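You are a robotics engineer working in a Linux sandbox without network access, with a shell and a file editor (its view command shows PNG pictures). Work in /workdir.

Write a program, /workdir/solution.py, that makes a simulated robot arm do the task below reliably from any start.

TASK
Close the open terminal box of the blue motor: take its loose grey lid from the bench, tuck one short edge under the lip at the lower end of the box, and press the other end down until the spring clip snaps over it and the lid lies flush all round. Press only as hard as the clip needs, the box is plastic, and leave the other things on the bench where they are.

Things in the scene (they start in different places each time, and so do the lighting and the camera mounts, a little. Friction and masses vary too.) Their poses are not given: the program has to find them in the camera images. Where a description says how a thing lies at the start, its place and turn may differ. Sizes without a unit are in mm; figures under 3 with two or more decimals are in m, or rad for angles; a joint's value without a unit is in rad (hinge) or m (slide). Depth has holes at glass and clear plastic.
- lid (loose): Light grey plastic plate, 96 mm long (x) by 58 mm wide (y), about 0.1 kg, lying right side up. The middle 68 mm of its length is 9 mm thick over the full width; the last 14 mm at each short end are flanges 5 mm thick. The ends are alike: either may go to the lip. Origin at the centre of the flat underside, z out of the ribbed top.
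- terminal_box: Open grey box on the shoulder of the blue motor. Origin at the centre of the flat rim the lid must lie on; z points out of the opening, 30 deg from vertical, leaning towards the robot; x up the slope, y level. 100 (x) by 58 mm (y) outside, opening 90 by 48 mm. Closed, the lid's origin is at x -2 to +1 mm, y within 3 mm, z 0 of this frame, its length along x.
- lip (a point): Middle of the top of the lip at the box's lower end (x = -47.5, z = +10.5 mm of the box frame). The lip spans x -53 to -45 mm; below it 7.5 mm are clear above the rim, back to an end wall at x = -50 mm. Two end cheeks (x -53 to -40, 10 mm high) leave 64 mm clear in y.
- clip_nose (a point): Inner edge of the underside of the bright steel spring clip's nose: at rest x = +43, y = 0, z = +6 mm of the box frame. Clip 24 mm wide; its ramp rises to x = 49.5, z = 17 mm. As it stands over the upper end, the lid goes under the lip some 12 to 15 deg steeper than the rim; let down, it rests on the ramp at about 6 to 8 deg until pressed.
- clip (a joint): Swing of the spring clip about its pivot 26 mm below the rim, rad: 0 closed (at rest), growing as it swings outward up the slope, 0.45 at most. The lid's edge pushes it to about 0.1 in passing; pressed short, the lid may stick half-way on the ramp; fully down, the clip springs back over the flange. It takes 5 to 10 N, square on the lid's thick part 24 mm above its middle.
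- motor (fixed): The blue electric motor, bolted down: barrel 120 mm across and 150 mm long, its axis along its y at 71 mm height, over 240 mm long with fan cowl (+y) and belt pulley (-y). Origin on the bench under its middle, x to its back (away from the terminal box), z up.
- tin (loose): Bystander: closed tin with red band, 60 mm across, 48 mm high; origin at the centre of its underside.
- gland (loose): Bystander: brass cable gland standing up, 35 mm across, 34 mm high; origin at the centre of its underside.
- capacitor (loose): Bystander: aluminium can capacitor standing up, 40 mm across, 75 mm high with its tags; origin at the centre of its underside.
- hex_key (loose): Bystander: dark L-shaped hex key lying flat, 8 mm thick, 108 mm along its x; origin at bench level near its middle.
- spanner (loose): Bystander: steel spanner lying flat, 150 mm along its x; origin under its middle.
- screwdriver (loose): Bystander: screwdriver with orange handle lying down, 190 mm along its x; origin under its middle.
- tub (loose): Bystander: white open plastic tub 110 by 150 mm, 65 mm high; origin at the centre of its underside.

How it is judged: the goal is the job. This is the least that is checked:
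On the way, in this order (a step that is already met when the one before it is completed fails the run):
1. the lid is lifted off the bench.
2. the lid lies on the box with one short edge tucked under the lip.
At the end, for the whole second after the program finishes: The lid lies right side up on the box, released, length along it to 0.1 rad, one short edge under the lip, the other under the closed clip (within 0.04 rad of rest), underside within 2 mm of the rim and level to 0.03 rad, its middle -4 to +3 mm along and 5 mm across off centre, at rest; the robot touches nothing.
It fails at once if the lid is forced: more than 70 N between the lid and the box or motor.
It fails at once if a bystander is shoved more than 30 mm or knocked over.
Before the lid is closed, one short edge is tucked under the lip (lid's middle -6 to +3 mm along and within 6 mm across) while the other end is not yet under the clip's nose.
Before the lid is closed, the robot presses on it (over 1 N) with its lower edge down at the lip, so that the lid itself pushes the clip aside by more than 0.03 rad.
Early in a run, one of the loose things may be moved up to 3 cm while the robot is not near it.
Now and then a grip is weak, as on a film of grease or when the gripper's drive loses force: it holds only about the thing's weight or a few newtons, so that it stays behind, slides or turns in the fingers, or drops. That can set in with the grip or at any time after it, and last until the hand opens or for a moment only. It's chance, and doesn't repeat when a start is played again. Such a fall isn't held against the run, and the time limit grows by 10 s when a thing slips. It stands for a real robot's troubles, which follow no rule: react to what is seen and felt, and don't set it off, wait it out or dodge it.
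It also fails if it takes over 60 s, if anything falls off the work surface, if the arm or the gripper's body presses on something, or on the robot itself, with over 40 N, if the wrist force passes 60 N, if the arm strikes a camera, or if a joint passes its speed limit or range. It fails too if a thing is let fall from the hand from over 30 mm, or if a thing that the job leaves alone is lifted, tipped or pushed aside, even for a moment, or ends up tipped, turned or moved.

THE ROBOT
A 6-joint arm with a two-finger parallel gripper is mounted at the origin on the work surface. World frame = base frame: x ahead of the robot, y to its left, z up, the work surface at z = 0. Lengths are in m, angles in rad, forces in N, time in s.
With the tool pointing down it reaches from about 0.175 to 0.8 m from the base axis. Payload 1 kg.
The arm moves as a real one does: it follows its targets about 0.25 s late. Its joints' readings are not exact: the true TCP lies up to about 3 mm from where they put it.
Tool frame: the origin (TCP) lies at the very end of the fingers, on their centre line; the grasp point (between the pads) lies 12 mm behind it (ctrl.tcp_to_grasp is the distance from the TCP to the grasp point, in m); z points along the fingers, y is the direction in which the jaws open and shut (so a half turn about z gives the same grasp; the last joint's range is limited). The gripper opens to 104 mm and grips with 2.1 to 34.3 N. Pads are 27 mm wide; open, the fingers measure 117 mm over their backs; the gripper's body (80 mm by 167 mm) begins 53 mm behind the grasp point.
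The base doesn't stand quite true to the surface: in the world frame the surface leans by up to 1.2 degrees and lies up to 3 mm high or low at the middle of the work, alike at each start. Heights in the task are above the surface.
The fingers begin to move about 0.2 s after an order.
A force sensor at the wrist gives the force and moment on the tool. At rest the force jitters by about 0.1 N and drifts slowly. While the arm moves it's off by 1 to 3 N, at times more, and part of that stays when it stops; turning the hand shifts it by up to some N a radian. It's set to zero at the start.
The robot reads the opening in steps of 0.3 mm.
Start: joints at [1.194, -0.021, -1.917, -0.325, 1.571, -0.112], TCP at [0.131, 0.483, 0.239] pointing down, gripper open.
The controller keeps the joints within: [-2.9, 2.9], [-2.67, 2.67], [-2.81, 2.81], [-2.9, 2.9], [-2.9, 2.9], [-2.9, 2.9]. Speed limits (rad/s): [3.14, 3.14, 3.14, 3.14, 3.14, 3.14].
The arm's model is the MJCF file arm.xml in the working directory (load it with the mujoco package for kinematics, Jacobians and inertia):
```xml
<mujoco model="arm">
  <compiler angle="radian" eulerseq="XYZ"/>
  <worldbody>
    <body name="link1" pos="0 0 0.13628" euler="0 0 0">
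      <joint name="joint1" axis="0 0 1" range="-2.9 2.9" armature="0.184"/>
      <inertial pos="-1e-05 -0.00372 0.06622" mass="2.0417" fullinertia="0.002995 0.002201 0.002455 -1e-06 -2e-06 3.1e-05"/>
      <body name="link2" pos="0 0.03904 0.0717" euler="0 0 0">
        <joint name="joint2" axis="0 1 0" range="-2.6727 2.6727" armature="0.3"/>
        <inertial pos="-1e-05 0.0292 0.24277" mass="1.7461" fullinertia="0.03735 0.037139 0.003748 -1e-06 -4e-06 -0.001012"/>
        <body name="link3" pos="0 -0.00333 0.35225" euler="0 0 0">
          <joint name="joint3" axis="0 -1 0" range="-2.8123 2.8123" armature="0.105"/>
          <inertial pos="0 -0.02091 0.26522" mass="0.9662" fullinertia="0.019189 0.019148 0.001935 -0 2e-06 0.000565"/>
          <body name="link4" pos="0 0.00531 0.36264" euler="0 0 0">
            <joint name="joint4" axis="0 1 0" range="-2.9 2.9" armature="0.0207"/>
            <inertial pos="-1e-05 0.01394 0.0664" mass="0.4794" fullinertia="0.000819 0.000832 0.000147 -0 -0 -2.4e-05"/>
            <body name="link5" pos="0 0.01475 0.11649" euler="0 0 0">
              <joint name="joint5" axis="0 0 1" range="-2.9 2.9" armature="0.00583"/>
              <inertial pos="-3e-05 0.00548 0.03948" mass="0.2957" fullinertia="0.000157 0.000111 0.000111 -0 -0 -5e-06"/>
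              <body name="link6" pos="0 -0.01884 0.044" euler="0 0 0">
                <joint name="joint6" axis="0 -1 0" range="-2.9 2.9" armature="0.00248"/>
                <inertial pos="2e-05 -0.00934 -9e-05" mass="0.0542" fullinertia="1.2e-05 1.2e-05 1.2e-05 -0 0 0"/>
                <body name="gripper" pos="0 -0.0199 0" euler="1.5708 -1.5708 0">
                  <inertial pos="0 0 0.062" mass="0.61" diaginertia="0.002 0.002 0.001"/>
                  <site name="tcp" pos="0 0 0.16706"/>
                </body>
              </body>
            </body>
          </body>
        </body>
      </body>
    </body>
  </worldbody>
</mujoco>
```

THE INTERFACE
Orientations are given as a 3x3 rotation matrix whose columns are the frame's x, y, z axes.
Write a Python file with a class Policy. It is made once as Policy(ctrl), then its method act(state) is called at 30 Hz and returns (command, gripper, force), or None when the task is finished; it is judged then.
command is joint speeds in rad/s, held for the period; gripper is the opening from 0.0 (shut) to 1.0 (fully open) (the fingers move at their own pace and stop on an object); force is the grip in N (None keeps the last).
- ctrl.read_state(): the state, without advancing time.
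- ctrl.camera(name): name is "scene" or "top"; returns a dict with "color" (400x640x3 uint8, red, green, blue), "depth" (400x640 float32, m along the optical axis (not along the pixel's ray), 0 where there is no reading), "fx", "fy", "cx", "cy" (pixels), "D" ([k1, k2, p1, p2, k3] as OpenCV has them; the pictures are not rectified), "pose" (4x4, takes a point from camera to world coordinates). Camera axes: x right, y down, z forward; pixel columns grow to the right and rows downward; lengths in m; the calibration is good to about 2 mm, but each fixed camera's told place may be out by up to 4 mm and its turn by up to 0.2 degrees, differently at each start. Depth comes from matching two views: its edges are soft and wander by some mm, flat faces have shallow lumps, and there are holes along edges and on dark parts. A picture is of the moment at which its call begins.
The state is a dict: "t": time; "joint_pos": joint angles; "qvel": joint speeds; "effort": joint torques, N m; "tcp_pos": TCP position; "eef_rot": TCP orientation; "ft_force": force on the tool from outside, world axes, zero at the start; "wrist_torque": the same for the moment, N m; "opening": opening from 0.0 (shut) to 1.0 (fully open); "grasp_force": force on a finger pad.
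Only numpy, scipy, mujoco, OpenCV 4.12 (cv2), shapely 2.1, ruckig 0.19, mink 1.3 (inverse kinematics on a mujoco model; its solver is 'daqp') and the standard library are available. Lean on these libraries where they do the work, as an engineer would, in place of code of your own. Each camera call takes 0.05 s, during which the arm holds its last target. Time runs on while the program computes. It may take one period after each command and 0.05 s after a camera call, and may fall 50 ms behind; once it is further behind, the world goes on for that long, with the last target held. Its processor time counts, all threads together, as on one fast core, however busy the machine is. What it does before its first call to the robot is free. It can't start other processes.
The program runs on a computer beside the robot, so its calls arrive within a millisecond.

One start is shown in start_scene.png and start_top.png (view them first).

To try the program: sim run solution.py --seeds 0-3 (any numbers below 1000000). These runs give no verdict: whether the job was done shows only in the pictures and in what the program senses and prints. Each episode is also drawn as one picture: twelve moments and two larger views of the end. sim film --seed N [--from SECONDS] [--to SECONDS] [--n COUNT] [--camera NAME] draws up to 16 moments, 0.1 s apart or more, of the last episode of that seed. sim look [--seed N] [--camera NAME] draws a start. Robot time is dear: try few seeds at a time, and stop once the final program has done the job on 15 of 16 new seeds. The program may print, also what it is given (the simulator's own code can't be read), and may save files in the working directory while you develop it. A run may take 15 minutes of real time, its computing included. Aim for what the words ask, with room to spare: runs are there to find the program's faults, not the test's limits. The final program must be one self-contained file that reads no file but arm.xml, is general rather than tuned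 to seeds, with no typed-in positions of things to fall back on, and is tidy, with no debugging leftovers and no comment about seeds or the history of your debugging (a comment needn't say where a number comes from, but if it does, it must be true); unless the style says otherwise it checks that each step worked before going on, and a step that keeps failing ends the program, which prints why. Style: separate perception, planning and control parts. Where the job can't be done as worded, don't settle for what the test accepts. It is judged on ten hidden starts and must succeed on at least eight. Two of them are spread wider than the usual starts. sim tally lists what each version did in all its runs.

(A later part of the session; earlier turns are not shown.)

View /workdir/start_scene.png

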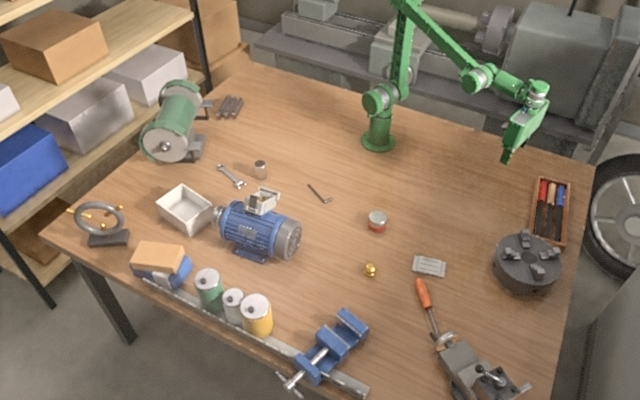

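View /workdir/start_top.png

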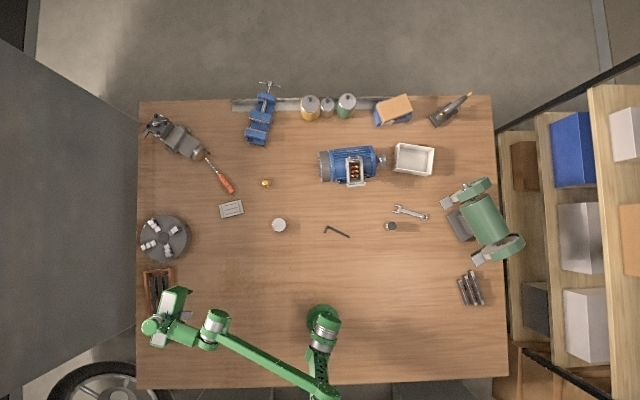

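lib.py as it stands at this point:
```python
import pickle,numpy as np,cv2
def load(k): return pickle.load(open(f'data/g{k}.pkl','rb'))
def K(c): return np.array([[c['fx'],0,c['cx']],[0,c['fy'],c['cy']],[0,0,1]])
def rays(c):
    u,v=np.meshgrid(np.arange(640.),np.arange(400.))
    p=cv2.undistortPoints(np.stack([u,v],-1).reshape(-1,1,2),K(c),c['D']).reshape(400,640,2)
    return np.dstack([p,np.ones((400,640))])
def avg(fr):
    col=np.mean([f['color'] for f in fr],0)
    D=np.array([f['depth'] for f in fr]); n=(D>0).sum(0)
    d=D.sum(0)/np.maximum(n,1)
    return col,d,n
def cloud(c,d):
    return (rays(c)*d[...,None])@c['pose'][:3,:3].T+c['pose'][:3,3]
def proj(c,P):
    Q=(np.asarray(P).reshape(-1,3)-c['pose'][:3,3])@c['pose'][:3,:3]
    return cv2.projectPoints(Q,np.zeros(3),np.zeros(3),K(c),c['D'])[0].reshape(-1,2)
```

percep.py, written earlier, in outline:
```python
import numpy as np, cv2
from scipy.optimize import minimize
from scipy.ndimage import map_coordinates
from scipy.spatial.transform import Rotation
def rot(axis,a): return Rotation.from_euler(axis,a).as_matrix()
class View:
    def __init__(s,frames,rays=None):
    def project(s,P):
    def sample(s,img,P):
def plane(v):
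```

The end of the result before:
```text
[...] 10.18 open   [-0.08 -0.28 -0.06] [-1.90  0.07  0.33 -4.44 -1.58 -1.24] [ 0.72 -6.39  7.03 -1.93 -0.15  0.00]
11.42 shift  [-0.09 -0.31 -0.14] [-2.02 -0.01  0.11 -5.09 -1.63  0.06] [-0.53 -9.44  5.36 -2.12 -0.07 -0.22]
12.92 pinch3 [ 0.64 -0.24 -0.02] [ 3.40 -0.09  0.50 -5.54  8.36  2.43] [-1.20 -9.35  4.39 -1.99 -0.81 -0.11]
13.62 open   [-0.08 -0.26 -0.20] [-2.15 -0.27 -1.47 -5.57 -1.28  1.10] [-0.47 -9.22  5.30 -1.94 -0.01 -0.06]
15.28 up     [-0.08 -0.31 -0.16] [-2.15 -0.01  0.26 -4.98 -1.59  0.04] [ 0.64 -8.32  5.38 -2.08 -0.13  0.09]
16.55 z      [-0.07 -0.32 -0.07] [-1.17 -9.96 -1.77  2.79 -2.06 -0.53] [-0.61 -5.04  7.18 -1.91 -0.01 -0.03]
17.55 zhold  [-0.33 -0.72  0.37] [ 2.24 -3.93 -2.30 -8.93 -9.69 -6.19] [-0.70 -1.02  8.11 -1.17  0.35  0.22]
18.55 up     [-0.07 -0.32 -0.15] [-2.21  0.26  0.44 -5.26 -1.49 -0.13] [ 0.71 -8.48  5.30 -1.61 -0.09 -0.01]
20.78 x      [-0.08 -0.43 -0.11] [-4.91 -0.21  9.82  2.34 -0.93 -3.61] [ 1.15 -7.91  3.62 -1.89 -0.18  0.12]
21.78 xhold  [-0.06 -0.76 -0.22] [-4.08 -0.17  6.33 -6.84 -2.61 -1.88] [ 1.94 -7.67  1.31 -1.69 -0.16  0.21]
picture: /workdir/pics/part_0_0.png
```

```bash
cd /workdir; cat > v.py <<'E'
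from lib import load
from percep import *
from scipy import ndimage
tiles=[];t2=[];G=[]
for k in range(12):
    d=load(k); top=View(d['top'][:2]); sc=View(d['scene'][:2]); v=top
    pl=plane(v); z0=pl@[.5,0,1]; v.depth*=(v.eye[2]+.002)/(v.eye[2]-z0); v.P=v.eye+v.rays*v.depth[...,None]
    pl=plane(v); h=v.P[...,2]-v.P[...,:2]@pl[:2]-pl[2]
    c=v.color+4; g=np.log(c[...,2]/c[...,0]); bench=(abs(h)<.006)&v.valid&(np.hypot(v.P[...,0],v.P[...,1])<.8)
    wood=np.median(g[bench])
    m=(g>wood+.3)&(g<.2)&(abs(h)<.025)&(np.hypot(v.P[...,0],v.P[...,1])<.82)
    m=cv2.morphologyEx(m.astype(np.uint8),cv2.MORPH_OPEN,np.ones((5,5)))
    n,lab,st,ce=cv2.connectedComponentsWithStats(m)
    print(k,'wood %.2f'%wood,[(s[4],round(float(np.median(g[lab==i])),2),np.median(v.P[lab==i],0).round(3).tolist()) for i,s in enumerate(st) if i and s[4]>60])
    G.append(np.clip((g[80:400,120:530]+1)*200,0,255).astype(np.uint8))
    i=max(range(1,n),key=lambda i:(st[i,4] if ce[i,0]<330 else 0)); o=np.median(v.P[lab==i],0)
    for vv,T in((top,tiles),(sc,t2)):
        u0,v0=vv.project(o).astype(int)-22
        T.append(cv2.resize(vv.color[v0:v0+44,u0:u0+44,::-1].astype(np.uint8),None,fx=6,fy=6,interpolation=cv2.INTER_CUBIC))
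    r=np.hypot(*(v.P[...,:2]-o[:2]).transpose(2,0,1)); print('    nearest >15mm: %.3f  >60mm: %.3f'%(r[v.valid&(h>.018)&(h<.25)].min(),r[v.valid&(h>.06)&(h<.25)].min()))
T=tiles[:6]+t2[:6]+tiles[6:]+t2[6:]
cv2.imwrite('pics/a.png',np.vstack([np.hstack(T[i*6:i*6+6]) for i in range(4)]))
cv2.imwrite('pics/b.png',np.vstack([np.hstack(G[i*4:i*4+4]) for i in range(3)]))
E
python v.py
```

View /workdir/pics/a.png

View /workdir/pics/b.png

```text
0 wood -0.55 [(np.int32(647), -0.11, [0.599, -0.348, 0.007]), (np.int32(288), -0.12, [0.44, 0.172, 0.004]), (np.int32(110), -0.11, [0.405, -0.565, 0.023]), (np.int32(103), -0.11, [0.346, -0.589, 0.022]), (np.int32(157), -0.03, [0.046, 0.026, 0.008])]
    nearest >15mm: 0.084  >60mm: 0.089
1 wood -0.51 [(np.int32(455), -0.12, [0.678, -0.383, 0.006]), (np.int32(246), -0.13, [0.397, 0.156, 0.006])]
    nearest >15mm: 0.105  >60mm: 0.120
2 wood -0.56 [(np.int32(637), -0.11, [0.636, -0.42, 0.006]), (np.int32(282), -0.13, [0.459, 0.164, 0.003]), (np.int32(77), -0.12, [0.401, -0.561, 0.023])]
    nearest >15mm: 0.141  >60mm: 0.229
3 wood -0.51 [(np.int32(662), -0.13, [0.612, -0.409, 0.01]), (np.int32(266), -0.12, [0.483, 0.095, 0.005])]
    nearest >15mm: 0.087  >60mm: 0.093
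4 wood -0.55 [(np.int32(667), -0.13, [0.619, -0.411, 0.005]), (np.int32(280), -0.13, [0.446, 0.28, 0.003]), (np.int32(149), -0.13, [0.385, -0.567, 0.022]), (np.int32(117), -0.04, [0.045, 0.021, 0.008])]
    nearest >15mm: 0.069  >60mm: 0.195
5 wood -0.52 [(np.int32(589), -0.09, [0.624, -0.371, 0.007]), (np.int32(283), -0.11, [0.533, 0.334, 0.005]), (np.int32(193), -0.1, [0.365, -0.58, 0.025]), (np.int32(109), -0.01, [0.036, 0.037, 0.009])]
    nearest >15mm: 0.090  >60mm: 0.240
6 wood -0.53 [(np.int32(660), -0.14, [0.664, -0.367, 0.007]), (np.int32(270), -0.14, [0.507, 0.426, -0.003])]
    nearest >15mm: 0.018  >60mm: 0.157
7 wood -0.56 [(np.int32(624), -0.15, [0.63, -0.428, 0.006]), (np.int32(303), -0.13, [0.323, 0.312, 0.002]), (np.int32(104), -0.11, [0.356, -0.586, 0.024]), (np.int32(117), -0.03, [0.046, 0.023, 0.009])]
    nearest >15mm: 0.132  >60mm: 0.226
8 wood -0.52 [(np.int32(648), -0.09, [0.602, -0.391, 0.005]), (np.int32(276), -0.11, [0.401, 0.288, 0.002])]
    nearest >15mm: 0.091  >60mm: 0.247
9 wood -0.55 [(np.int32(536), -0.15, [0.657, -0.415, 0.005]), (np.int32(267), -0.16, [0.642, 0.15, 0.005]), (np.int32(62), -0.07, [0.055, -0.009, 0.008])]
    nearest >15mm: 0.141  >60mm: 0.152
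10 wood -0.58 [(np.int32(636), -0.15, [0.637, -0.388, 0.007]), (np.int32(267), -0.15, [0.425, 0.443, 0.001]), (np.int32(83), -0.14, [0.336, -0.593, 0.023]), (np.int32(78), -0.05, [0.044, 0.001, 0.005])]
    nearest >15mm: 0.101  >60mm: 0.102
11 wood -0.51 [(np.int32(621), -0.11, [0.636, -0.415, 0.007]), (np.int32(251), -0.14, [0.423, 0.154, 0.003])]
    nearest >15mm: 0.168  >60mm: 0.220
```

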